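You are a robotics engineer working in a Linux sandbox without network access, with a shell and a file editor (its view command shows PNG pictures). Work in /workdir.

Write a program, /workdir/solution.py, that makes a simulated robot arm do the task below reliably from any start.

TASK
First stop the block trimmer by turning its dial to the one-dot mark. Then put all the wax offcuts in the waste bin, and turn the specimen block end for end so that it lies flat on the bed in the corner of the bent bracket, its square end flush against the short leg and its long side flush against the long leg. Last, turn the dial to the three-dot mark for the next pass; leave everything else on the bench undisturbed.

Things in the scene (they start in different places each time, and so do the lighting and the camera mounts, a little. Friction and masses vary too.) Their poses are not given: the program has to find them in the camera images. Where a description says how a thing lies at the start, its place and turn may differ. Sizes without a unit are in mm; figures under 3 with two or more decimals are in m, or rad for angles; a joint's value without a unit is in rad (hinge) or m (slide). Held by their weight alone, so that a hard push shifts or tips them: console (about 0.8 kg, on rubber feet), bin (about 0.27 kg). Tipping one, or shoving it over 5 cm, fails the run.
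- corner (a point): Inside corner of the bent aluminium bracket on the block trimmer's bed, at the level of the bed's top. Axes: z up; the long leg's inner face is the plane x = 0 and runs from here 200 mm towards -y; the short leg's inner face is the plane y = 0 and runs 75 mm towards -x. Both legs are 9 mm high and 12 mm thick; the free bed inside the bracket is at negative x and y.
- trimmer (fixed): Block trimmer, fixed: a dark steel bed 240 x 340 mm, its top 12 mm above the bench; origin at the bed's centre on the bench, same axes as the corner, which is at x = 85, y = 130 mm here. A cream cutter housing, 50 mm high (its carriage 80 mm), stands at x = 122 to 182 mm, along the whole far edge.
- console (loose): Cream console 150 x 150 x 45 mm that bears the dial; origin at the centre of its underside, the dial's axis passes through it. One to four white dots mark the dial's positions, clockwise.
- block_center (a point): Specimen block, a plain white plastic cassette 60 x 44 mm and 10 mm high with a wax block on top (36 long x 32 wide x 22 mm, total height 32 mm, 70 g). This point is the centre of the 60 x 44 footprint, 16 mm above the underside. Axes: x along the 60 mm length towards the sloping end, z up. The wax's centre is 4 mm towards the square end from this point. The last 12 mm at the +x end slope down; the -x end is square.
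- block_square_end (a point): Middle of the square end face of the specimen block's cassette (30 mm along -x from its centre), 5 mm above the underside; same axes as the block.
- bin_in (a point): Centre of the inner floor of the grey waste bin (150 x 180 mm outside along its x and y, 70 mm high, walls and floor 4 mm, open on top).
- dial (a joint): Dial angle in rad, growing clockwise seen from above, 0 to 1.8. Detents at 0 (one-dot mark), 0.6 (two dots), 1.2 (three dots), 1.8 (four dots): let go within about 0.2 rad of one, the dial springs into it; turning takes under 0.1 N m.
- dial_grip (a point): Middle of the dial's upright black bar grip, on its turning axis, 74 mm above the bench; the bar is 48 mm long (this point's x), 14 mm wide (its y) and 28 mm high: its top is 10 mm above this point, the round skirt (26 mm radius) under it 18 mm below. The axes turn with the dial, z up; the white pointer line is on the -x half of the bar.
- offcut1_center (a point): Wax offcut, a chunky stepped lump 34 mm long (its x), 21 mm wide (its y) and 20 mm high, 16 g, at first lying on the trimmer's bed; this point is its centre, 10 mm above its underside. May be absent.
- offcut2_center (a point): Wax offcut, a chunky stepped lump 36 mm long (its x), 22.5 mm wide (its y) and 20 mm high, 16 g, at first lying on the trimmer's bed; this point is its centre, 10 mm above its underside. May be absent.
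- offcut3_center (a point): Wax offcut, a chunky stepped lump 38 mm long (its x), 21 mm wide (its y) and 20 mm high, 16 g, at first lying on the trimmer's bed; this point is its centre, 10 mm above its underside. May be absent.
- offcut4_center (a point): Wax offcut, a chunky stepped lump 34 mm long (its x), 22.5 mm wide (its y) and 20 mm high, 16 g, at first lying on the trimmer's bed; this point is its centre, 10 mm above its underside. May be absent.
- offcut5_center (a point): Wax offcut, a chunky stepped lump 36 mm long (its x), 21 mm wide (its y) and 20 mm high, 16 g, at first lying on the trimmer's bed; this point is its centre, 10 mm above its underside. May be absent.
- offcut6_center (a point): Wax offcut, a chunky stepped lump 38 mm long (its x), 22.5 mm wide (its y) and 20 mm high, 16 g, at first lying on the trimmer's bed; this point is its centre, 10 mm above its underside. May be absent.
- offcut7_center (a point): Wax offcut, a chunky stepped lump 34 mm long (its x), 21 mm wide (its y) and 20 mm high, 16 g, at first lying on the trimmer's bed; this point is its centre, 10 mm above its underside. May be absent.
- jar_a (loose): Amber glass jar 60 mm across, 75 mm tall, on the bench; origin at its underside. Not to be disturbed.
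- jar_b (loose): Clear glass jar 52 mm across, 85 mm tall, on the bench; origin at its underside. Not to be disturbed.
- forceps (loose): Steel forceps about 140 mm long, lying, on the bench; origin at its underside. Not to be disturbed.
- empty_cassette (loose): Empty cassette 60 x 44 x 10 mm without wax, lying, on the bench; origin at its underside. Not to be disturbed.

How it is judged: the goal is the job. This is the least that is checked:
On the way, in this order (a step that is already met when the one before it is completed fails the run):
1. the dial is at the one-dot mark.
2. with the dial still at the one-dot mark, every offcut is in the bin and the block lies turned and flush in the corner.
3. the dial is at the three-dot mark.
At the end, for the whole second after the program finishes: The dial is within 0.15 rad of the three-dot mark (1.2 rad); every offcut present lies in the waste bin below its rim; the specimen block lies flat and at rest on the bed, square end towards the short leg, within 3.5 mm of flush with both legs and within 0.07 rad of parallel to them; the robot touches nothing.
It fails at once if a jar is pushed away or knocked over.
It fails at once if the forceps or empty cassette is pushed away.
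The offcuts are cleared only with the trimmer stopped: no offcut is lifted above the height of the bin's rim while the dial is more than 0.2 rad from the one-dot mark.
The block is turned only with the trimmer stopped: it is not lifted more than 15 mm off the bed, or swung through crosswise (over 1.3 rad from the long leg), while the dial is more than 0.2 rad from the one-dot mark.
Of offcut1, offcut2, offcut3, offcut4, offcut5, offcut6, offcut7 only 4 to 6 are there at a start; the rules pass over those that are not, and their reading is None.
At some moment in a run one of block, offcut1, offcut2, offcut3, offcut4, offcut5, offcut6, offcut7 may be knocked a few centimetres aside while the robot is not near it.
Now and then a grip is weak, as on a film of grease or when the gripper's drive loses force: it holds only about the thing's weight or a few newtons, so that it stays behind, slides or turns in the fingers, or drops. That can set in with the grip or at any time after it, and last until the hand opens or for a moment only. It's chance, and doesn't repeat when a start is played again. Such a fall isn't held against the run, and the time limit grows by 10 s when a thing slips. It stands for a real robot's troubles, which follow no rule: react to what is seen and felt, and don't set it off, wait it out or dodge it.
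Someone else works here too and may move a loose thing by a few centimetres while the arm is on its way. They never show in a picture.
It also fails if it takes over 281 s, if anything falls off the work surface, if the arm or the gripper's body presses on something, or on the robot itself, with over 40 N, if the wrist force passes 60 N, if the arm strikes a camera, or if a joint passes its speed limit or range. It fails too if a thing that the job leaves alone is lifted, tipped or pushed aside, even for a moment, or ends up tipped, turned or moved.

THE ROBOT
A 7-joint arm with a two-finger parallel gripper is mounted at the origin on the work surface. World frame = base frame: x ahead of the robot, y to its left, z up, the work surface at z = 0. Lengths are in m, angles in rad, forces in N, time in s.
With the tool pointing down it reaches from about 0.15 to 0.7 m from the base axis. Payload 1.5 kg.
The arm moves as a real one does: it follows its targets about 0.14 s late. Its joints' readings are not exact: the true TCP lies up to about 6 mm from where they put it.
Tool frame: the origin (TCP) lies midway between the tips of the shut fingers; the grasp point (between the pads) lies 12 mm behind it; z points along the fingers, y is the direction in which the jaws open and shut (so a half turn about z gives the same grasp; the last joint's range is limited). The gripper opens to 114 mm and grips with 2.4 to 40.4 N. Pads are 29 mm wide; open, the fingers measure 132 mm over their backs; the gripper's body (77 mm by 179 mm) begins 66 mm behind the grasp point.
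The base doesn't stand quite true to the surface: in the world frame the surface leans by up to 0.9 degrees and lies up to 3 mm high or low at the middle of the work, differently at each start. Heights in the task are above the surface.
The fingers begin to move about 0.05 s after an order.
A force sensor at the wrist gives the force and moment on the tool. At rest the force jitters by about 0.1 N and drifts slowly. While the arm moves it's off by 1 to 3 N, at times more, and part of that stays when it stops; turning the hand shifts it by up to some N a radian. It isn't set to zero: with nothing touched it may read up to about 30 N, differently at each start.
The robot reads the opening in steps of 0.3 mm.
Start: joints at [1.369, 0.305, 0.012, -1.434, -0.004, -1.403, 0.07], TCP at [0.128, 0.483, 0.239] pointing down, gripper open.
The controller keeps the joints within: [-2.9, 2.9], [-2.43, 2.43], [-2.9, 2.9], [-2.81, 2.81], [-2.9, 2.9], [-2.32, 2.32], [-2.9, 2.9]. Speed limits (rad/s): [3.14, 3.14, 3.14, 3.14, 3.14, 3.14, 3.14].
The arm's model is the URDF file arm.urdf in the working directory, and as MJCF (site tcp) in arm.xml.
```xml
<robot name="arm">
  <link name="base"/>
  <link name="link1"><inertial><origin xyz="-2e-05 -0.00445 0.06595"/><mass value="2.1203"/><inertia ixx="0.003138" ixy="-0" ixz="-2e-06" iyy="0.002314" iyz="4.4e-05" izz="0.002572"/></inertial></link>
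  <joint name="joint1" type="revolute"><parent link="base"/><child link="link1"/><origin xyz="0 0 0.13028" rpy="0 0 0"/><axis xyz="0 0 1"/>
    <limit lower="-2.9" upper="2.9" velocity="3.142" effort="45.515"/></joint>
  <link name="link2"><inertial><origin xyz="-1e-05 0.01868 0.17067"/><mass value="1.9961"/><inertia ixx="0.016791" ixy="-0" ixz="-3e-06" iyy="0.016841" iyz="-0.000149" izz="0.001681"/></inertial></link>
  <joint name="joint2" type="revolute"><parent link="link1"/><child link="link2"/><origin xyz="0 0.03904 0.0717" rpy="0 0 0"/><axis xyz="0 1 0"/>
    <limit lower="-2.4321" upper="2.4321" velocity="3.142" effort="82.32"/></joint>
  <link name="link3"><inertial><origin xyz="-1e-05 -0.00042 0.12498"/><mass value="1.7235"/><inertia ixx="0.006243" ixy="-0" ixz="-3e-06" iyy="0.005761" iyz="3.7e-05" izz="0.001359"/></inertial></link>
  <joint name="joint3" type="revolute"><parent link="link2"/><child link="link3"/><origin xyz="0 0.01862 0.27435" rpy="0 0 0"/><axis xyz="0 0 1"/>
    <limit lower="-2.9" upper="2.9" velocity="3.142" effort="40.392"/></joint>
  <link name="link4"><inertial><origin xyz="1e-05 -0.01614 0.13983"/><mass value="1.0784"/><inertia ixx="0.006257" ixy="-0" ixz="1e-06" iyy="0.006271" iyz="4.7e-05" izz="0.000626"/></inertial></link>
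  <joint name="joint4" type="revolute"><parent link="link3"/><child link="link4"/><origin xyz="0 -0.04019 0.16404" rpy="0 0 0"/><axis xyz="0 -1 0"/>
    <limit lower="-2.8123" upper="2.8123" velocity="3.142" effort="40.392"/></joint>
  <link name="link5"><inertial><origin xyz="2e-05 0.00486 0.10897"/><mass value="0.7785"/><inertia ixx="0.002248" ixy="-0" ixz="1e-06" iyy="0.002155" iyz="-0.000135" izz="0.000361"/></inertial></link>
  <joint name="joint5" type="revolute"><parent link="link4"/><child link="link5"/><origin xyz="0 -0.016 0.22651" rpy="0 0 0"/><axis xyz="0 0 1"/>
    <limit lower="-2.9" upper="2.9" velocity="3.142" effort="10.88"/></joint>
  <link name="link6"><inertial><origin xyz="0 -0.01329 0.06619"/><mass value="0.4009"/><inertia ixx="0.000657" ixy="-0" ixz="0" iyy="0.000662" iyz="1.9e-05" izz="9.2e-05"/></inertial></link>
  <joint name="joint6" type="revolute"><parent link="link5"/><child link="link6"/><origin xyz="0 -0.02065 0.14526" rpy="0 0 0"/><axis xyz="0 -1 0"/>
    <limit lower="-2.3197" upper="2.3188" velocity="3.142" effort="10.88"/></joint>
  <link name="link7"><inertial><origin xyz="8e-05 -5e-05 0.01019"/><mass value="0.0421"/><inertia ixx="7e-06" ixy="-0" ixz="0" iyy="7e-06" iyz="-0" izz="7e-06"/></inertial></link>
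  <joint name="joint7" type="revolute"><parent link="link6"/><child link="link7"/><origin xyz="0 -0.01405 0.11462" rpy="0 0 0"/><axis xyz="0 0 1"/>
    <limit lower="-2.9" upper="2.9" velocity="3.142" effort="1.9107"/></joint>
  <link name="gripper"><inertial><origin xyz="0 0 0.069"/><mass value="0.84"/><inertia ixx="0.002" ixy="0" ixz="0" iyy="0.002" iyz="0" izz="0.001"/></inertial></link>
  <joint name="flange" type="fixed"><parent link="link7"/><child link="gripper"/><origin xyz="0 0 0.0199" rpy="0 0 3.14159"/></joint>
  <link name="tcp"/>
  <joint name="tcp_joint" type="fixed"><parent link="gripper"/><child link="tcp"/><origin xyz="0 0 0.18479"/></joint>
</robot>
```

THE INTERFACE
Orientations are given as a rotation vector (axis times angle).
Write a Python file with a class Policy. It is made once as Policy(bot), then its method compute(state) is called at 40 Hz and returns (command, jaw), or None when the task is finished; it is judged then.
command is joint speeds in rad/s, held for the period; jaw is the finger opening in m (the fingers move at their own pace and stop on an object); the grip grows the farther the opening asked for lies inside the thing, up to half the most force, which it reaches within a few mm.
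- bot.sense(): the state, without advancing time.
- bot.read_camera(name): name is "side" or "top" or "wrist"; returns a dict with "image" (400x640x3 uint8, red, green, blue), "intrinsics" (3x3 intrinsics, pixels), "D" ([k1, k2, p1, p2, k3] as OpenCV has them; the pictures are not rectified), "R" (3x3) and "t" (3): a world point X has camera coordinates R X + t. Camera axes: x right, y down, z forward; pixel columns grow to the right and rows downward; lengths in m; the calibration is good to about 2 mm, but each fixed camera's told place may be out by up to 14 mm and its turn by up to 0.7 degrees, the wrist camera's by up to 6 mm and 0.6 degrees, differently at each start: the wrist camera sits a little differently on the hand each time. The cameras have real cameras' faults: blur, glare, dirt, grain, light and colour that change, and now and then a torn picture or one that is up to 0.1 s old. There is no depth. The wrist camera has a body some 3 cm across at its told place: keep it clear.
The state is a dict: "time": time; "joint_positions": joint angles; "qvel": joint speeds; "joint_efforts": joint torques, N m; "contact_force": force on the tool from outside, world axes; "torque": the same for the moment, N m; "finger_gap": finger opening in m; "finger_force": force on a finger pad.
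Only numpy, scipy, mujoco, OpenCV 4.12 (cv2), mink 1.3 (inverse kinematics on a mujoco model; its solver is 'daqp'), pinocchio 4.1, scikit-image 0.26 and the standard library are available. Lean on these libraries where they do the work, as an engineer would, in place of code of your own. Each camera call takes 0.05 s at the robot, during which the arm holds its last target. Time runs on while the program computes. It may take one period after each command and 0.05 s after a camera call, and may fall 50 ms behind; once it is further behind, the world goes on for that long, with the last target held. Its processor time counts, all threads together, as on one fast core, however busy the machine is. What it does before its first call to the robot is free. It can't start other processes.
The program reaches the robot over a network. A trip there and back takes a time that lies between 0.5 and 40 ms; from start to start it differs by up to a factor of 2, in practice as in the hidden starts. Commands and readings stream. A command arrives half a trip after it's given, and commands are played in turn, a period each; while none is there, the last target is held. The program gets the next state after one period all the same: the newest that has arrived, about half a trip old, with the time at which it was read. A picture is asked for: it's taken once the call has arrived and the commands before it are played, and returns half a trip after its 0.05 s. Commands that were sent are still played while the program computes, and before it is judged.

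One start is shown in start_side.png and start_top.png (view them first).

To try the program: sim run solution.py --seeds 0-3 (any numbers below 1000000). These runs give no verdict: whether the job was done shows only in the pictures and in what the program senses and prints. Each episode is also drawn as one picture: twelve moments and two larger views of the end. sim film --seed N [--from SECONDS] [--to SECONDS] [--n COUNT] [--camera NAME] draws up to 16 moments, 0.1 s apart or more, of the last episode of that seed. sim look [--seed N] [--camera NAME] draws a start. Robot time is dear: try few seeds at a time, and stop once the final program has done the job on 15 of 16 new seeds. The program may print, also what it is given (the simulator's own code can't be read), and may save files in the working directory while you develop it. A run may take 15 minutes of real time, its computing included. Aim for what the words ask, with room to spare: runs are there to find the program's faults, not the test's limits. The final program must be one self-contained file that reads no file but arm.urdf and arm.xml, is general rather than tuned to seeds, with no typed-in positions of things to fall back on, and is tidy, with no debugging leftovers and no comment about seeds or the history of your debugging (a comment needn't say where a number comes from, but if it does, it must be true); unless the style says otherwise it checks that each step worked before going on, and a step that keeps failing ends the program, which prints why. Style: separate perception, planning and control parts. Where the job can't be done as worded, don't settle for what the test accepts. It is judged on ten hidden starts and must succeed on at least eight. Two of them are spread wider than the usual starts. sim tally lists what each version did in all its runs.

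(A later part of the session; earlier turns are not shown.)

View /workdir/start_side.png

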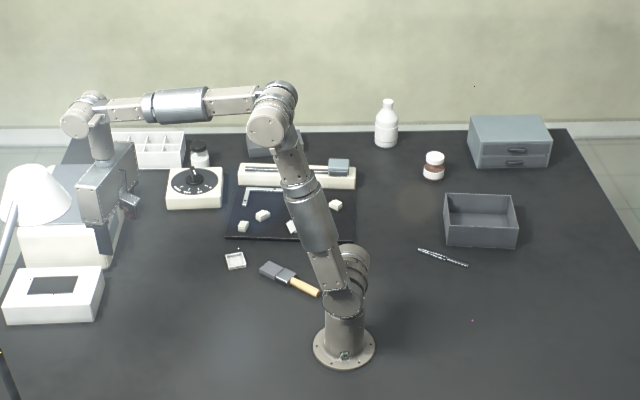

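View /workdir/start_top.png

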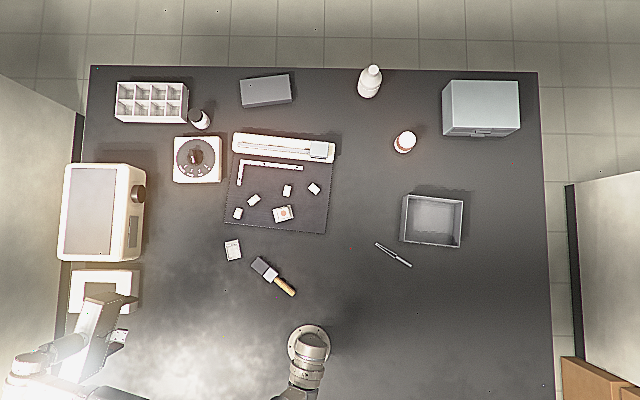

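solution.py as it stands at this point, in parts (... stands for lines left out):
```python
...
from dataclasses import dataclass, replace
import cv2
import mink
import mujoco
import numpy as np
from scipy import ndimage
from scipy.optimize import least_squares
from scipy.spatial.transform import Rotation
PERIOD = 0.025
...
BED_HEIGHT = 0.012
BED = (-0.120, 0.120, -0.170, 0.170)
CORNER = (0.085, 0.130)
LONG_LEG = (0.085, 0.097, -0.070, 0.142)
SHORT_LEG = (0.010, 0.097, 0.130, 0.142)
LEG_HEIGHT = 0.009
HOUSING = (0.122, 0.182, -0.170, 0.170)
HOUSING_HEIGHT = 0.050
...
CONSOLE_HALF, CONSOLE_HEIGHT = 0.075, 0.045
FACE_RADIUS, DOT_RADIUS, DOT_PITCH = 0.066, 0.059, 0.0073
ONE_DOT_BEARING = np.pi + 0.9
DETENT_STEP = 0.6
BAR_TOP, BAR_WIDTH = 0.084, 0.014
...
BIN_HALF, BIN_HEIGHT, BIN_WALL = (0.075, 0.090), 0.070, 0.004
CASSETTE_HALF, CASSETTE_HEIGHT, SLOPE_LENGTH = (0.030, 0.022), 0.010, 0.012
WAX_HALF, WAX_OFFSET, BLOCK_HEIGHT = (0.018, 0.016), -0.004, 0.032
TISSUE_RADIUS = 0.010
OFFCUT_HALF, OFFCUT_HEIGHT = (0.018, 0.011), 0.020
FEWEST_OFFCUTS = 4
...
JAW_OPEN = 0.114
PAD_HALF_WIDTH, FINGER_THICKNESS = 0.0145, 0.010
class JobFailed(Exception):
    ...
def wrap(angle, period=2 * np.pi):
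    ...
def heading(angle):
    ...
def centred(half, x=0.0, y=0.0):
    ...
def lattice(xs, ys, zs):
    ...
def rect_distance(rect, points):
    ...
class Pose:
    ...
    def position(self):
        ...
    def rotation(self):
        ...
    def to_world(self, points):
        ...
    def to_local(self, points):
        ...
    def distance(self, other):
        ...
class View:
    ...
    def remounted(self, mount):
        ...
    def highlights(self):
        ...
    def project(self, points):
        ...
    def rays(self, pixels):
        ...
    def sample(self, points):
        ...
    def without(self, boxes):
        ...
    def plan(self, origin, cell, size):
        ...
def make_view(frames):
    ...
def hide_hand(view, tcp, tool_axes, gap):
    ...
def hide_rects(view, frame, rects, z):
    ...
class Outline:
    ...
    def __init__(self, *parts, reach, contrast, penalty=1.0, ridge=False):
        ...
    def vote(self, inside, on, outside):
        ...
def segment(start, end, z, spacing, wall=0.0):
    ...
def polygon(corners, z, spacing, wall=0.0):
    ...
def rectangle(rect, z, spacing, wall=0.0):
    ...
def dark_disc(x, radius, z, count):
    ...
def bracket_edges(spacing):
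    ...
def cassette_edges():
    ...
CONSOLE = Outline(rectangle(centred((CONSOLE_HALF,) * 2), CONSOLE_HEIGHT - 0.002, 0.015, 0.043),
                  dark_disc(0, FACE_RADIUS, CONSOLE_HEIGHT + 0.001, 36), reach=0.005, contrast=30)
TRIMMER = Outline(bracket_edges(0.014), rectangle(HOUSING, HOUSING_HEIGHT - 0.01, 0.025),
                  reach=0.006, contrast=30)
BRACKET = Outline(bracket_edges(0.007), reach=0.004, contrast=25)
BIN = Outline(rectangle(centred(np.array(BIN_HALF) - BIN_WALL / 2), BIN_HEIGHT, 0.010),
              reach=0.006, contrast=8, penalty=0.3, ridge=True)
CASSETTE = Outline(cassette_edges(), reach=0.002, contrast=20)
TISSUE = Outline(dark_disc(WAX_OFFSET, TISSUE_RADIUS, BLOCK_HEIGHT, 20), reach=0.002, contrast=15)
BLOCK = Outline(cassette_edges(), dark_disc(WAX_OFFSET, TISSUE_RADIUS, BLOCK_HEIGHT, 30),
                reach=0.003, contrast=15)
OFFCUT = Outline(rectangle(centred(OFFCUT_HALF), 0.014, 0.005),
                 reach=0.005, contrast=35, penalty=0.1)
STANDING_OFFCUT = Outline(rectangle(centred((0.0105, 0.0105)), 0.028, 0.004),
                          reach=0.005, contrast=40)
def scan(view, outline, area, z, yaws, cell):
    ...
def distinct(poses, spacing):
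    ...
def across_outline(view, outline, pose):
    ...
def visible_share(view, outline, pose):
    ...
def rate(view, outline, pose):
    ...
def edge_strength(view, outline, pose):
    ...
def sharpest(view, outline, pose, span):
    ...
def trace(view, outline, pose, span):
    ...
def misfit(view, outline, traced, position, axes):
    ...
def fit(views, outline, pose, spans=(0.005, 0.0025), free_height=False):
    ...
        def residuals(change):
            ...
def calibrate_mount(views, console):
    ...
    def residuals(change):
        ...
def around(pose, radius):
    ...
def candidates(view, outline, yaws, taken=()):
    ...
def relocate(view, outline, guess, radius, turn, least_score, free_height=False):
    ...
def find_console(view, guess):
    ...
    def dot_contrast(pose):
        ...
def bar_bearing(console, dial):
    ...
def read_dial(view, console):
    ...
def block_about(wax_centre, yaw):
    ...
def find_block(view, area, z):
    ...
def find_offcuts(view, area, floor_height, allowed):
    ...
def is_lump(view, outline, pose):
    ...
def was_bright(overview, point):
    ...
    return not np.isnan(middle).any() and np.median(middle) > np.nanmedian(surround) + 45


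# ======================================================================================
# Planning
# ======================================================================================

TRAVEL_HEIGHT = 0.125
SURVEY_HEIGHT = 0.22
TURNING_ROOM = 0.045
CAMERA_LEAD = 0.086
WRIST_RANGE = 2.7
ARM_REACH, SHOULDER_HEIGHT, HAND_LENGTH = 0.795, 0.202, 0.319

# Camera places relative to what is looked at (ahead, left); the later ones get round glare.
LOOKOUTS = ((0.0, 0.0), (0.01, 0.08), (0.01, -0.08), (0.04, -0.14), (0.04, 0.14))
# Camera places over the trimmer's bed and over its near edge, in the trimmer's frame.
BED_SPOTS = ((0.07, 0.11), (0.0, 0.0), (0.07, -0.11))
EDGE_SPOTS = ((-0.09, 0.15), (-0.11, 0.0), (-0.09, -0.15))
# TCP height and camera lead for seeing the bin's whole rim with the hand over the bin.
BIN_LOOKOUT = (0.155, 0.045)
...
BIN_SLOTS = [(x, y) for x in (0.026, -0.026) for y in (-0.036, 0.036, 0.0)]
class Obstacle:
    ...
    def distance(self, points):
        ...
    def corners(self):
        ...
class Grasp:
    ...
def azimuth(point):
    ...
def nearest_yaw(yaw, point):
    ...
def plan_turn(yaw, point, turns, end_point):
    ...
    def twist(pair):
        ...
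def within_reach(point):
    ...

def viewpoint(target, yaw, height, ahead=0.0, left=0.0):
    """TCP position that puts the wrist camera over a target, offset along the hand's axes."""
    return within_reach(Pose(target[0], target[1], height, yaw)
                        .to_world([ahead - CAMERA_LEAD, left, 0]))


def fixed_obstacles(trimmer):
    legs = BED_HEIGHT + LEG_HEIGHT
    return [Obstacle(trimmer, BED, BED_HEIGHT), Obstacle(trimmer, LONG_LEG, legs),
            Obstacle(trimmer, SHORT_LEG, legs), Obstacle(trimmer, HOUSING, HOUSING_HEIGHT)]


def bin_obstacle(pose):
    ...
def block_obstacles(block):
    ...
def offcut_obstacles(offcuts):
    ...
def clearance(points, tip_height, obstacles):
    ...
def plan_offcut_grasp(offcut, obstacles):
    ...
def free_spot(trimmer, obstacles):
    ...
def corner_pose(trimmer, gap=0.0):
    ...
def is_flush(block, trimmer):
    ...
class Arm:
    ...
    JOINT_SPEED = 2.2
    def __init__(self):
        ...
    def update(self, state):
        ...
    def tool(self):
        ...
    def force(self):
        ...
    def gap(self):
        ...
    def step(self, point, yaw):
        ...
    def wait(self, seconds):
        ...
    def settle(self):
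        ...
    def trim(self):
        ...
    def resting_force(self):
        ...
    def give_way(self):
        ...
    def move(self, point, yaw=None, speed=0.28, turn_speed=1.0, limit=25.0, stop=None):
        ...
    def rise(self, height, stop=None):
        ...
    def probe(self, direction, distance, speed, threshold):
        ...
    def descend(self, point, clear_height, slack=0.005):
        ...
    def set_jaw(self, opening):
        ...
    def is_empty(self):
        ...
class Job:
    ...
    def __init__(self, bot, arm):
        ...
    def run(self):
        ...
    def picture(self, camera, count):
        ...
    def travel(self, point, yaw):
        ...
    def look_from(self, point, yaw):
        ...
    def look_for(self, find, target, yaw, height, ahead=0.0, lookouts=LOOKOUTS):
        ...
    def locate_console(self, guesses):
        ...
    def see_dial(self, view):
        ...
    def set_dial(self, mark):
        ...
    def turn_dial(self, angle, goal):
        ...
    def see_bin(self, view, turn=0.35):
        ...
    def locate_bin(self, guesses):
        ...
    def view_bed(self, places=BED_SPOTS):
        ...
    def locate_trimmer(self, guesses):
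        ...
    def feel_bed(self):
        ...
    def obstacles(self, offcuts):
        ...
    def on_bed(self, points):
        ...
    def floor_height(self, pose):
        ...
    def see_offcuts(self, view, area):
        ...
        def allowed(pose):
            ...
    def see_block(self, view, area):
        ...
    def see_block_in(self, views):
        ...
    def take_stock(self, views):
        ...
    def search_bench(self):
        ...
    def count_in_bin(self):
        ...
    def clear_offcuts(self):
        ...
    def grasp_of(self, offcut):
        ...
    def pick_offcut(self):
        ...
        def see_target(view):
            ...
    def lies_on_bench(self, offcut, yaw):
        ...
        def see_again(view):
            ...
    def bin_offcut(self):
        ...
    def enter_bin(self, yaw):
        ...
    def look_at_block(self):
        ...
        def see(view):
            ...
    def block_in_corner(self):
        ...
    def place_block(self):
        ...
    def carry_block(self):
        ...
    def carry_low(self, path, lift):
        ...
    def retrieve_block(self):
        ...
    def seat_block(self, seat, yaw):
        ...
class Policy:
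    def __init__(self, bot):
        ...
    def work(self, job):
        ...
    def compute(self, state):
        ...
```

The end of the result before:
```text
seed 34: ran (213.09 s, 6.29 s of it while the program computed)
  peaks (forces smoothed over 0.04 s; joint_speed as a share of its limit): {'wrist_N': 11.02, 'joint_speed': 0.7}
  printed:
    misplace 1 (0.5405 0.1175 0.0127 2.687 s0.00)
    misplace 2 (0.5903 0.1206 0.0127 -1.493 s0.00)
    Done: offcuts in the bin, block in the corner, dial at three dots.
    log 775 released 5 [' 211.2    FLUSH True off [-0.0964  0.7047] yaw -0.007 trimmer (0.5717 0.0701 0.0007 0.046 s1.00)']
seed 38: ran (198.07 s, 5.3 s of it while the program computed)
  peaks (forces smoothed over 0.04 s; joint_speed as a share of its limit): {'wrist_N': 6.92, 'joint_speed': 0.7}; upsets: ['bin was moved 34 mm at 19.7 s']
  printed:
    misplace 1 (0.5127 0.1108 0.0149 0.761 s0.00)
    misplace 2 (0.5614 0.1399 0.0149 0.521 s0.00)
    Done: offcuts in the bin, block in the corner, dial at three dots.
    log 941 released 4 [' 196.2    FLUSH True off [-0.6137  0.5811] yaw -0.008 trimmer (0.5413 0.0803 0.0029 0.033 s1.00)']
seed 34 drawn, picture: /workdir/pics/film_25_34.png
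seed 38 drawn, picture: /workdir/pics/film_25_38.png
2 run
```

```bash
cd /workdir; sed -n '/^# Planning/,$p' solution.py | sed -n '1,10000p' > /tmp/b; sed -n '/^class Job:/,$p' solution.py; awk 'length>100{print FILENAME": "FNR}' solution.py; wc -l solution.py
```

```text
class Job:
    """The steps of the task, with what is known of the scene."""

    def __init__(self, bot, arm):
        self.bot, self.arm = bot, arm
        self.mount = np.zeros(6)
        self.overview = self.console = self.trimmer = self.bin = self.block = None
        self.offcuts = []
        self.expected = FEWEST_OFFCUTS
        self.released = 0
        self.fell_at = []
        self.phantoms = []

    def run(self):
        yield from self.arm.wait(0.1)
        self.overview = yield from self.picture("top", 5)
        consoles = candidates(self.overview, CONSOLE, np.arange(0, np.pi / 2, 0.08))
        trimmers = candidates(self.overview, TRIMMER, np.arange(-1.0, 1.01, 0.05))
        bins = candidates(self.overview, BIN, np.arange(0, np.pi, 0.05),
                          taken=consoles[:1] + trimmers[:1])

        yield from self.locate_console(consoles)
        yield from self.set_dial(0)
        yield from self.locate_bin(bins)
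        yield from self.locate_trimmer(trimmers)
        for _ in range(3):
            yield from self.clear_offcuts()
            yield from self.place_block()
            yield from self.set_dial(2)
            if (yield from self.block_in_corner()) and not self.offcuts:
                print("Done: offcuts in the bin, block in the corner, dial at three dots.")
                return
            yield from self.set_dial(0)
        raise JobFailed("the bed does not stay as it was left")

    # ---- Looking ---------------------------------------------------------------------

    def picture(self, camera, count):
        frames = []
        for _ in range(count):
            frames.append(self.bot.read_camera(camera))
            yield np.zeros(7)
        return make_view(frames)

    def travel(self, point, yaw):
        """Go to a pose, above everything on the bench."""
        yield from self.arm.rise(min(TRAVEL_HEIGHT, point[2]))
        if not (yield from self.arm.move(point, yaw)):
            raise JobFailed("the hand ran into something on its way")

    def look_from(self, point, yaw):
        yield from self.travel(point, yaw)
        yield from self.arm.settle()
        view = yield from self.picture("wrist", 3)
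        return hide_hand(view.remounted(self.mount), *self.arm.tool(), self.arm.gap)

    def look_for(self, find, target, yaw, height, ahead=0.0, lookouts=LOOKOUTS):
        """Look at a target from one place after another until find(view) gives a result."""
        for forward, left in lookouts:
            view = yield from self.look_from(
                viewpoint(target, yaw, height, ahead + forward, left), yaw)
            result = find(view)
            if result is not None:
                return result
        return None

    # ---- Dial ------------------------------------------------------------------------

    def locate_console(self, guesses):
        """Find the console, and calibrate the wrist camera by turning the hand above it."""
        for guess in guesses[:1] + guesses:
            guess = replace(guess, z=0.0)
            outward = azimuth(guess.position)
            above = within_reach(guess.position + [0, 0, 0.16])
            yield from self.travel(within_reach(above + [0, 0, 0.06]), outward + 1.1)
            yield from self.arm.trim()
            views, poses = [], []
            for turn in (1.1, 0.0, -1.1):
                views.append((yield from self.look_from(above, outward + turn)))
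                poses.append(relocate(views[-1], CONSOLE, guess, 0.07, 0.4, 0.55, True))
            if None in poses:
                continue
            mount = calibrate_mount(views, poses[1])
            poses = [fit([view.remounted(mount)], CONSOLE, pose, (0.008, 0.003), True)
                     for view, pose in zip(views, poses)]
            if max(pose.distance(poses[1]) for pose in poses) < 0.002:
                self.mount, self.console = mount, poses[1]
                return
        raise JobFailed("the console was not found")

    def see_dial(self, view):
        console = find_console(view, self.console)
        if console is None:
            return None
        self.console = console
        return read_dial(view, console)

    def set_dial(self, mark):
        """Turn the dial to a mark (0 is one dot) and see that it rests there."""
        goal = mark * DETENT_STEP
        for attempt in range(6):
            self.arm.jaw = 0.08
            centre = self.console.position
            angle = yield from self.look_for(self.see_dial, centre, azimuth(centre), 0.15, 0.035)
            if angle is None:
                raise JobFailed("the dial cannot be read")
            if abs(angle - goal) < 0.14:
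                return
            if attempt < 5:
                yield from self.turn_dial(angle, goal)
        raise JobFailed(f"the dial does not stay at the mark with {mark + 1} dots")

    def turn_dial(self, angle, goal):
        arm = self.arm
        grip = self.console.to_world([0, 0, BAR_TOP - 0.017])
        start, end = plan_turn(bar_bearing(self.console, angle), grip, [angle - goal], grip)
        arm.jaw = BAR_WIDTH + 0.03
        yield from self.travel(np.array([*grip[:2], TRAVEL_HEIGHT]), start)
        if (yield from arm.descend(grip, grip[2] + 0.027)):
            yield from arm.set_jaw(0.0)
            if abs(arm.gap - BAR_WIDTH) < 0.005:
                yield from arm.move(arm.point, end, turn_speed=0.6, limit=15.0)
                yield from arm.settle()
            yield from arm.set_jaw(BAR_WIDTH + 0.02)
        yield from arm.rise(TRAVEL_HEIGHT)

    # ---- Trimmer and bin -------------------------------------------------------------

    def see_bin(self, view, turn=0.35):
        return relocate(view, BIN, self.bin, 0.08, turn, 0.55, free_height=True)

    def locate_bin(self, guesses):
        for guess in guesses:
            self.bin = replace(guess, z=self.console.z)
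            self.bin = yield from self.look_for(
                lambda view: self.see_bin(view, np.pi / 2), guess.position,
                nearest_yaw(guess.yaw, guess.position), 0.19, 0.045)
            if self.bin:
                self.overview = self.overview.without([bin_obstacle(guess).corners()])
                return
        raise JobFailed("the waste bin was not found")

    def view_bed(self, places=BED_SPOTS):
        self.arm.jaw = 0.0
        spots = [self.trimmer.to_world([x, y, 0]) for x, y in places]
        if np.linalg.norm(spots[-1] - self.arm.point) < np.linalg.norm(spots[0] - self.arm.point):
            spots.reverse()
        views = []
        for spot in spots:
            views.append((yield from self.look_from(
                viewpoint(spot, self.trimmer.yaw, SURVEY_HEIGHT), self.trimmer.yaw)))
        return views

    def locate_trimmer(self, guesses):
        """Find the trimmer and what lies on it, then feel the height of its bed."""
        for guess in guesses[:1] + guesses:
            self.trimmer = guess = replace(guess, z=self.console.z)
            views = yield from self.view_bed()
            poses = [relocate(view, BRACKET, guess, 0.04, 0.1, 0.6, True) for view in views]
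            if not any(poses):
                continue
            self.trimmer = max(filter(None, poses), key=lambda p: p.score)
            shift = (self.trimmer.position - guess.position) * [1, 1, 0]
            self.overview = replace(self.overview, centre=self.overview.centre + shift)
            self.take_stock(views)
            bed_height = yield from self.feel_bed()
            if bed_height is not None:
                error = bed_height - BED_HEIGHT - self.trimmer.z
                self.mount[:3] += views[0].axes.T @ [0, 0, error]
                self.trimmer, self.bin, self.console = (
                    replace(p, z=p.z + error) for p in (self.trimmer, self.bin, self.console))
                return
        raise JobFailed("the trimmer's bed was not found")

    def feel_bed(self):
        spot = free_spot(self.trimmer, self.obstacles(self.offcuts))
        yield from self.travel(np.array([*spot[:2], TRAVEL_HEIGHT]), self.trimmer.yaw)
        if not (yield from self.arm.descend(spot + [0, 0, 0.012], spot[2] + 0.04)):
            return None
        if not (yield from self.arm.probe([0, 0, -1], 0.024, 0.01, 4.0)):
            return None
        height = self.arm.point[2]
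        yield from self.arm.rise(TRAVEL_HEIGHT)
        return height

    def obstacles(self, offcuts):
        return (fixed_obstacles(self.trimmer) + offcut_obstacles(offcuts)
                + (block_obstacles(self.block) if self.block else [])
                + [bin_obstacle(self.bin),
                   Obstacle(self.console, centred((CONSOLE_HALF,) * 2), CONSOLE_HEIGHT)])

    # ---- Offcuts ---------------------------------------------------------------------

    def on_bed(self, points):
        return bool(np.all(rect_distance(BED, self.trimmer.to_local(points)) < 0))

    def floor_height(self, pose):
        return self.trimmer.z + (BED_HEIGHT if self.on_bed(pose.position) else 0.0)

    def see_offcuts(self, view, area):
        """Offcuts outside the bin. Off the bed, only clear ones that weren't there at first."""
        bare = view.without(other.corners() for other in self.obstacles([]) if other.rect != BED)

        def allowed(pose):
            return (np.isfinite(bare.sample(pose.to_world([[0, 0, 0.014]]))).all()
                    and all(pose.distance(phantom) > 0.012 for phantom in self.phantoms)
                    and (self.on_bed(pose.position) or not was_bright(self.overview, pose.position)))

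        return [pose for pose in find_offcuts(view, area, self.floor_height, allowed)
                if self.on_bed(pose.position) or pose.score > 0.85]

    def see_block(self, view, area):
        view = hide_rects(view, self.trimmer, (LONG_LEG, SHORT_LEG), BED_HEIGHT + LEG_HEIGHT)
        block = find_block(view, area, self.trimmer.z + BED_HEIGHT)
        if block and not self.on_bed(block.position):
            block = find_block(view, around(block, 0.02), self.trimmer.z) or block
        self.block = block or self.block
        return block

    def see_block_in(self, views):
        return any(self.see_block(views[i], around(self.trimmer, 0.22)) for i in (1, 0, 2))

    def take_stock(self, views):
        """Note the block and the offcuts in views of the whole bed."""
        self.see_block_in(views)
        seen = [self.see_offcuts(view, around(self.trimmer, 0.25)) for view in views]
        self.offcuts = distinct(sum(seen, []), 0.02)
        certain = max(sum(p.score > 0.95 and self.on_bed(p.position) for p in poses) for poses in seen)
        self.expected = max(self.expected, self.released + certain)

    def search_bench(self):
        """Look for offcuts where they fell, round the bin and, if none fell, before the bed."""
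        sides = [self.bin.to_world([x, y, 0])
                 for x, y in ((0.12, 0), (0, 0.14), (-0.12, 0), (0, -0.14))]
        near_edge = [self.trimmer.to_world([x, y, 0]) for x, y in EDGE_SPOTS]
        for spot in self.fell_at[-2:] + sides + (near_edge if not self.fell_at else []):
            yaw = azimuth(spot)
            view = yield from self.look_from(viewpoint(spot, yaw, SURVEY_HEIGHT, 0.02), yaw)
            self.bin = self.see_bin(view) or self.bin
            self.offcuts = self.see_offcuts(view, centred((0.2, 0.25), *spot[:2]))
            if self.offcuts:
                return

    def count_in_bin(self):
        """How many offcuts are in the bin: those seen in it, or those known to have gone in.

        One that fell at the bin has gone in if nothing like an offcut was seen beside the bin.
        """
        inside = bin_obstacle(self.bin)
        yaw = nearest_yaw(self.bin.yaw, self.bin.position)
        view = yield from self.look_from(viewpoint(self.bin.position, yaw, 0.16), yaw)
        seen = find_offcuts(view, around(self.bin, 0.09), lambda _: self.bin.z + BIN_WALL,
                            lambda pose: inside.distance(pose.position) < -0.008)
        doubtful = any(inside.distance(phantom.position) < 0.08 and not self.on_bed(phantom.position)
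                       for phantom in self.phantoms)
        fell_in = 0 if doubtful else sum(inside.distance(point) < 0.05 for point in self.fell_at)
        return max(len(seen), self.released + fell_in)

    def clear_offcuts(self):
        for _ in range(24):
            if not self.offcuts:
                self.take_stock((yield from self.view_bed()))
            if not self.offcuts and (self.fell_at or self.released < self.expected):
                yield from self.search_bench()
                if not self.offcuts:
                    if (yield from self.count_in_bin()) < self.expected:
                        raise JobFailed("an offcut is neither in the bin nor to be seen outside it")
                    self.released, self.fell_at = max(self.released, self.expected), []
            if not self.offcuts:
                return
            if (yield from self.pick_offcut()):
                yield from self.bin_offcut()
        raise JobFailed("the offcuts could not all be put in the bin")

    def grasp_of(self, offcut):
        others = [other for other in self.offcuts if other is not offcut]
        return plan_offcut_grasp(offcut, self.obstacles(others))

    def pick_offcut(self):
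        """Take a close look at the offcut with most room round it and grip it. True if held."""
        arm = self.arm
        target = max(self.offcuts, key=lambda offcut: self.grasp_of(offcut).merit)
        self.offcuts.remove(target)
        arm.jaw = 0.045

        def see_target(view):
            self.see_block(view, around(target, 0.11))
            seen = self.see_offcuts(view, around(target, 0.09))
            nearest = min(seen, key=target.distance, default=None)
            if nearest is None or nearest.distance(target) > 0.06:
                return None
            self.offcuts = seen + [old for old in self.offcuts
                                   if all(old.distance(new) > 0.02 for new in seen)]
            return nearest

        yaw = nearest_yaw(target.yaw, target.position)
        offcut = yield from self.look_for(see_target, target.position, yaw, TRAVEL_HEIGHT, 0.015)
        if offcut is None:
            if target.score < 0.9:
                self.phantoms.append(target)
            return False
        grasp = self.grasp_of(offcut)
        self.offcuts.remove(offcut)
        if not self.on_bed(offcut.position) and not (yield from self.lies_on_bench(offcut, yaw)):
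            self.phantoms.append(offcut)
            return False
        arm.jaw = grasp.opening
        yield from self.travel(np.array([*grasp.point[:2], TRAVEL_HEIGHT - 0.02]), grasp.yaw)
        if (yield from arm.descend(grasp.point, offcut.z + 0.036)):
            yield from arm.set_jaw(0.0)
            if 0.012 < arm.gap < grasp.width + 0.006:
                return True
            if arm.is_empty():
                self.phantoms.append(offcut)
            yield from arm.set_jaw(grasp.opening)
        yield from arm.rise(TRAVEL_HEIGHT)
        return False

    def lies_on_bench(self, offcut, yaw):
        """Whether a second view puts an offcut at the same place, as it won't a part of a jar."""
        def see_again(view):
            seen = self.see_offcuts(view, around(offcut, 0.03))
            return any(offcut.distance(other) < 0.007 for other in seen) or None

        return (yield from self.look_for(see_again, offcut.position, yaw, TRAVEL_HEIGHT, 0.015,
                                         LOOKOUTS[1:3] + ((0.08, 0.0),)))

    def bin_offcut(self):
        """Carry the held offcut to the bin and let go inside it."""
        arm = self.arm
        yaw = nearest_yaw(self.bin.yaw, self.bin.position)
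        yield from arm.rise(TRAVEL_HEIGHT, stop=arm.is_empty)
        yield from arm.move(viewpoint(self.bin.position, yaw, *BIN_LOOKOUT), yaw, stop=arm.is_empty)
        for _ in range(3):
            entered = not arm.is_empty() and (yield from self.enter_bin(yaw))
            if arm.is_empty():
                print("An offcut slipped from the fingers.")
                hand = arm.tool()[0]
                if hand[2] > self.trimmer.z + 0.06 or not self.on_bed(hand):
                    self.fell_at.append(hand)
                self.offcuts, self.phantoms = [], []
                return
            if entered:
                yield from arm.set_jaw(arm.gap + 0.014)
                self.released += 1
                yield from arm.rise(TRAVEL_HEIGHT)
                return
        raise JobFailed("the hand cannot get into the bin")

    def enter_bin(self, yaw):
        """See where the bin is now and lower the hand into it. True if it is below the rim."""
        found = yield from self.look_for(self.see_bin, self.bin.position, yaw, *BIN_LOOKOUT)
        if found is None:
            return False
        self.bin = found
        slot = found.to_world([*BIN_SLOTS[self.released % len(BIN_SLOTS)], 0.035])
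        yield from self.travel(np.array([*slot[:2], TRAVEL_HEIGHT]), nearest_yaw(found.yaw, slot))
        yield from self.arm.move(slot, speed=0.07, limit=8.0)
        yield from self.arm.wait(0.2)
        return self.arm.point[2] < found.z + BIN_HEIGHT - 0.01

    # ---- Block -----------------------------------------------------------------------

    def look_at_block(self):
        """See the block from straight above, and the bracket with it if the block is near it."""
        def see(view):
            block = self.see_block(view, around(self.block, 0.06))
            if block and block.distance(corner_pose(self.trimmer)) < 0.03:
                bare = hide_rects(view, block, [centred(CASSETTE_HALF)], CASSETTE_HEIGHT)
                trimmer = fit([bare], BRACKET, self.trimmer, (0.004, 0.002))
                if trimmer.score < 0.6:
                    return None
                self.trimmer = trimmer
            self.offcuts = [offcut for offcut in self.see_offcuts(view, around(self.block, 0.1))
                            if offcut.score > 0.85]
            return block

        for _ in range(4):
            before = self.block
            block = before and (yield from self.look_for(see, before.position, self.trimmer.yaw,
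                                                         TRAVEL_HEIGHT))
            if block and block.distance(before) < 0.015:
                return
            if block is None and not self.see_block_in((yield from self.view_bed())):
                self.see_block_in((yield from self.view_bed(EDGE_SPOTS)))
        raise JobFailed("the specimen block was not found")

    def block_in_corner(self):
        yield from self.look_at_block()
        return is_flush(self.block, self.trimmer)

    def place_block(self):
        for attempt in range(8):
            flush = yield from self.block_in_corner()
            if self.offcuts:
                yield from self.clear_offcuts()
            elif flush:
                return
            elif attempt < 7:
                yield from self.carry_block()
        raise JobFailed("the block does not come to lie flush in the corner")

    def carry_block(self):
        """Grip the wax, turn the block over the clear bed, and seat it against both legs."""
        arm, block, trimmer = self.arm, self.block, self.trimmer
        hold = [WAX_OFFSET, 0, CASSETTE_HEIGHT + 0.006]
        beside = corner_pose(trimmer, 0.005)
        grip, seat = block.to_world(hold), beside.to_world(hold)
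        turn = wrap(beside.yaw - block.yaw)
        start, end = plan_turn(block.yaw, grip, [turn, turn - np.sign(turn) * 2 * np.pi], seat)
        opening = 2 * WAX_HALF[1] + 0.022
        arm.jaw = opening
        yield from self.travel(np.array([*grip[:2], TRAVEL_HEIGHT - 0.02]), start)
        if (yield from arm.descend(grip, beside.z + BLOCK_HEIGHT + 0.008, slack=0.011)):
            yield from arm.set_jaw(0.0)
            lies_flat = self.on_bed(block_obstacles(block)[0].corners())
            if lies_flat and abs(arm.gap - 2 * WAX_HALF[1]) < 0.003:
                yield from self.seat_block(seat, end)
            elif not arm.is_empty():
                yield from self.retrieve_block()
            yield from arm.set_jaw(opening)
        yield from arm.rise(TRAVEL_HEIGHT)

    def carry_low(self, path, lift):
        """Lift the held block a little and take it through places and turns. True if it came."""
        arm = self.arm
        height = arm.point[2] + lift
        for point, yaw in [(arm.point, arm.yaw)] + path:
            if not (yield from arm.move(np.array([*point[:2], height]), yaw, speed=0.08,
                                        turn_speed=0.8, limit=15.0, stop=arm.is_empty)):
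                return False
        return True

    def retrieve_block(self):
        """Set a block that is over the bed's edge, or badly held, down on the clear bed."""
        middle = corner_pose(self.trimmer, TURNING_ROOM)
        if (yield from self.carry_low([(middle.position, self.arm.yaw)], 0.024)):
            self.block = replace(middle, yaw=self.block.yaw)
            yield from self.arm.probe([0, 0, -1], 0.026, 0.015, 3.0)

    def seat_block(self, seat, yaw):
        arm, lift = self.arm, 0.008
        middle = corner_pose(self.trimmer, TURNING_ROOM).position
        turn = [(middle, arm.yaw), (middle, yaw)] if abs(yaw - arm.yaw) > 0.2 else []
        if not (yield from self.carry_low(turn + [(seat, yaw)], lift)):
            return
        self.block = corner_pose(self.trimmer)
        yield from arm.probe([0, 0, -1], lift + 0.005, 0.01, 3.0)
        yield from arm.move(arm.point + [0, 0, 0.003])
        # The arm is soft sideways, so the block slides that way first, just off the bed.
        to_long_leg, to_short_leg = heading(self.trimmer.yaw), heading(self.trimmer.yaw + np.pi / 2)
        yield from arm.probe(to_short_leg, 0.010, 0.008, 2.5)
        yield from arm.probe(to_long_leg, 0.010, 0.008, 2.5)
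        yield from arm.probe([0, 0, -1], 0.006, 0.008, 4.0)


class Policy:
    def __init__(self, bot):
        cv2.setNumThreads(1)
        self.arm = Arm()
        self.steps = self.work(Job(bot, self.arm))

    def work(self, job):
        try:
            yield from job.run()
        except JobFailed as reason:
            print(f"Stopped: {reason}.")
        yield from self.arm.settle()

    def compute(self, state):
        self.arm.update(state)
        speeds = next(self.steps, None)
        return None if speeds is None else (speeds, self.arm.jaw)
solution.py: 631
solution.py: 1024
solution.py: 1045
solution.py: 1071
1290 solution.py
```

```bash
cd /workdir; python - <<'E'
s=open('solution.py').read()
def rep(a,b):
    global s
    assert s.count(a)==1,a
    s=s.replace(a,b)
rep('''        for forward, left in lookouts:
            view = yield from self.look_from(
                viewpoint(target, yaw, height, ahead + forward, left), yaw)
            result = find(view)
''','''        for point in viewpoints(target, yaw, height, ahead, lookouts):
            result = find((yield from self.look_from(point, yaw)))
''')
rep('''def fixed_obstacles''','''def viewpoints(target, yaw, height, ahead, lookouts):
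    """A viewpoint for each lookout, except those far out to the side beyond the target."""
    points = [viewpoint(target, yaw, height, ahead + more, left) for more, left in lookouts]
    limit = max(OPEN_HALF_WIDTH, abs(target[1]) + 0.03)
    return points[:1] + [point for point in points[1:] if abs(point[1]) < limit]


def fixed_obstacles''')
rep("TURNING_ROOM = 0.045\n","OPEN_HALF_WIDTH = 0.42\nTURNING_ROOM = 0.045\n")
rep('''TRAVEL_HEIGHT = 0.125
SURVEY_HEIGHT = 0.22
OPEN_HALF_WIDTH = 0.42
TURNING_ROOM = 0.045
CAMERA_LEAD = 0.086
WRIST_RANGE = 2.7
''','''TRAVEL_HEIGHT = 0.125   # of the finger tips, clear of the bin, the dial and the jars
SURVEY_HEIGHT = 0.22
OPEN_HALF_WIDTH = 0.42  # how far to either side the hand may roam for a better view
TURNING_ROOM = 0.045    # between the block and the bracket while the block is turned
CAMERA_LEAD = 0.086     # of the wrist camera ahead of the TCP
WRIST_RANGE = 2.7
''')
rep('''        for guess in guesses[:1] + guesses:
            guess = replace(guess, z=0.0)
            outward = azimuth(guess.position)
            above = within_reach(guess.position + [0, 0, 0.16])
''','''        for attempt, guess in enumerate(guesses[:1] * 2 + guesses):
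            guess = replace(guess, z=0.0)
            outward = azimuth(guess.position)
            above = within_reach(guess.position + [0, 0, 0.16 + 0.025 * min(attempt, 2)]
                                 - 0.02 * min(attempt, 2) * heading(outward))
''')
rep("within_reach(above + [0, 0, 0.06])","within_reach(np.array([*above[:2], SURVEY_HEIGHT]))")
rep('''            yield from self.travel(within_reach(np.array([*above[:2], SURVEY_HEIGHT])), outward + 1.1)
''','''            approach = within_reach(np.array([*above[:2], SURVEY_HEIGHT]))
            yield from self.travel(approach, outward + 1.1)
''')
rep("for pose in poses) < 0.002:","for pose in poses) < 0.003:")
rep('''        near_edge = [''','''        sides = sorted(sides, key=lambda side: np.linalg.norm(side - self.trimmer.position))[:3]
        near_edge = [''')
rep('''        self.mount = np.zeros(6)
        self.overview = self.console = self.trimmer = self.bin = self.block = None
        self.offcuts = []
        self.expected = FEWEST_OFFCUTS
        self.released = 0
        self.fell_at = []
        self.phantoms = []
''','''        self.overview = self.console = self.trimmer = self.bin = self.block = None
        self.mount = np.zeros(6)        # correction of the wrist camera's told pose
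        self.offcuts = []               # seen outside the bin
        self.expected = FEWEST_OFFCUTS  # there are at least this many
        self.released = 0               # known to be in the bin
        self.fell_at = []               # where the hand was when it lost one
        self.phantoms = []              # sightings that turned out not to be offcuts
''')
rep('''            return (np.isfinite(bare.sample(pose.to_world([[0, 0, 0.014]]))).all()
                    and all(pose.distance(phantom) > 0.012 for phantom in self.phantoms)
                    and (self.on_bed(pose.position) or not was_bright(self.overview, pose.position)))
''','''            place = pose.position
            return (np.isfinite(bare.sample(pose.to_world([[0, 0, 0.014]]))).all()
                    and all(pose.distance(phantom) > 0.012 for phantom in self.phantoms)
                    and (self.on_bed(place) or not was_bright(self.overview, place)))
''')
rep('''        certain = max(sum(p.score > 0.95 and self.on_bed(p.position) for p in poses) for poses in seen)
''','''        certain = max(sum(pose.score > 0.95 and self.on_bed(pose.position) for pose in poses)
                      for poses in seen)
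''')
rep('''        doubtful = any(inside.distance(phantom.position) < 0.08 and not self.on_bed(phantom.position)
                       for phantom in self.phantoms)
''','''        doubtful = any(inside.distance(pose.position) < 0.08 and not self.on_bed(pose.position)
                       for pose in self.phantoms)
''')
rep('''"""Whether a second view puts an offcut at the same place, as it won't a part of a jar."""''','''"""Whether a second view puts an offcut at the same place; a taller thing would shift."""''')
rep("    def clear_offcuts(self):\n",'''    def clear_offcuts(self):
        """Bin offcuts until none is seen outside the bin and none is missing."""
''')
rep("    def place_block(self):\n",'''    def place_block(self):
        """Handle the block until it is seen to lie flush in the corner."""
''')
rep("    def feel_bed(self):\n",'''    def feel_bed(self):
        """Height at which the shut fingers touch the bed; None if it isn't where it was seen."""
''')
open('solution.py','w').write(s)
E
awk 'length>100{print FNR": "$0}' solution.py; python - <<'E'
import re,ast
s=open('/workdir/solution.py').read()
for n in ast.walk(ast.parse(s)):
    names=[]
    if isinstance(n,(ast.FunctionDef,ast.ClassDef)): names=[n.name]
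    if isinstance(n,ast.Name) and n.id.isupper(): names=[n.id]
    for x in names:
        if len(re.findall(r'\b'+x+r'\b',s))<2: print('unused',x)
E
```

```text
639:             fingers = lattice(np.linspace(-PAD_HALF_WIDTH, PAD_HALF_WIDTH, 7), [*reach, *-reach], [0])
unused Policy
unused compute
```

```bash
cd /workdir; python - <<'E'
s=open('solution.py').read()
s=s.replace("fingers = lattice(np.linspace(-PAD_HALF_WIDTH, PAD_HALF_WIDTH, 7), [*reach, *-reach], [0])","fingers = lattice(np.linspace(-1, 1, 7) * PAD_HALF_WIDTH, [*reach, *-reach], [0])")
open('solution.py','w').write(s)
E
sim run solution.py --seeds 200-203 && sim run solution.py --seeds 204-207
```

```text
seed 200: ran (139.51 s, 3.53 s of it while the program computed)
  peaks (forces smoothed over 0.04 s; joint_speed as a share of its limit): {'wrist_N': 6.53, 'joint_speed': 0.71}
  printed:
    Done: offcuts in the bin, block in the corner, dial at three dots.
seed 201: ran (157.04 s, 3.67 s of it while the program computed)
  peaks (forces smoothed over 0.04 s; joint_speed as a share of its limit): {'wrist_N': 12.42, 'joint_speed': 0.71}; upsets: ['offcut3 knocked at 10.8 s']
  printed:
    Done: offcuts in the bin, block in the corner, dial at three dots.
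seed 202: ran (164.39 s, 3.67 s of it while the program computed)
  peaks (forces smoothed over 0.04 s; joint_speed as a share of its limit): {'wrist_N': 5.05, 'joint_speed': 0.72}; upsets: ['offcut1 knocked at 38.6 s']
  printed:
    Done: offcuts in the bin, block in the corner, dial at three dots.
seed 203: ran (158.08 s, 4.66 s of it while the program computed)
  peaks (forces smoothed over 0.04 s; joint_speed as a share of its limit): {'wrist_N': 7.98, 'joint_speed': 0.71}; upsets: ['offcut6 knocked at 14.7 s', 'bin was moved 23 mm at 22.3 s']
  printed:
    An offcut slipped from the fingers.
    An offcut slipped from the fingers.
    Done: offcuts in the bin, block in the corner, dial at three dots.
seed 200 drawn, picture: /workdir/pics/film_29_200.png
seed 201 drawn, picture: /workdir/pics/film_29_201.png
seed 202 drawn, picture: /workdir/pics/film_29_202.png
seed 203 drawn, picture: /workdir/pics/film_29_203.png
4 run
seed 204: ran (142.06 s, 2.92 s of it while the program computed)
  peaks (forces smoothed over 0.04 s; joint_speed as a share of its limit): {'wrist_N': 7.7, 'joint_speed': 0.62}; upsets: ['block knocked at 23.8 s']
  printed:
    Done: offcuts in the bin, block in the corner, dial at three dots.
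seed 205: ran (142.85 s, 3.16 s of it while the program computed)
  peaks (forces smoothed over 0.04 s; joint_speed as a share of its limit): {'wrist_N': 5.88, 'joint_speed': 0.62}; upsets: ['block knocked at 13.4 s', 'bin was moved 21 mm at 19.7 s']
  printed:
    Done: offcuts in the bin, block in the corner, dial at three dots.
seed 206: ran (166.83 s, 5.02 s of it while the program computed)
  peaks (forces smoothed over 0.04 s; joint_speed as a share of its limit): {'wrist_N': 9.54, 'joint_speed': 0.67}; upsets: ['bin was moved 22 mm at 46.7 s', 'offcut4 knocked at 60.1 s']
  printed:
    Done: offcuts in the bin, block in the corner, dial at three dots.
seed 207: ran (133.33 s, 4.01 s of it while the program computed)
  peaks (forces smoothed over 0.04 s; joint_speed as a share of its limit): {'wrist_N': 11.29, 'joint_speed': 0.71}; upsets: ['bin was moved 16 mm at 24.5 s', 'offcut6 knocked at 52.4 s']
  printed:
    Done: offcuts in the bin, block in the corner, dial at three dots.
seed 204 drawn, picture: /workdir/pics/film_33_204.png
seed 205 drawn, picture: /workdir/pics/film_33_205.png
seed 206 drawn, picture: /workdir/pics/film_33_206.png
seed 207 drawn, picture: /workdir/pics/film_33_207.png
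4 run
```

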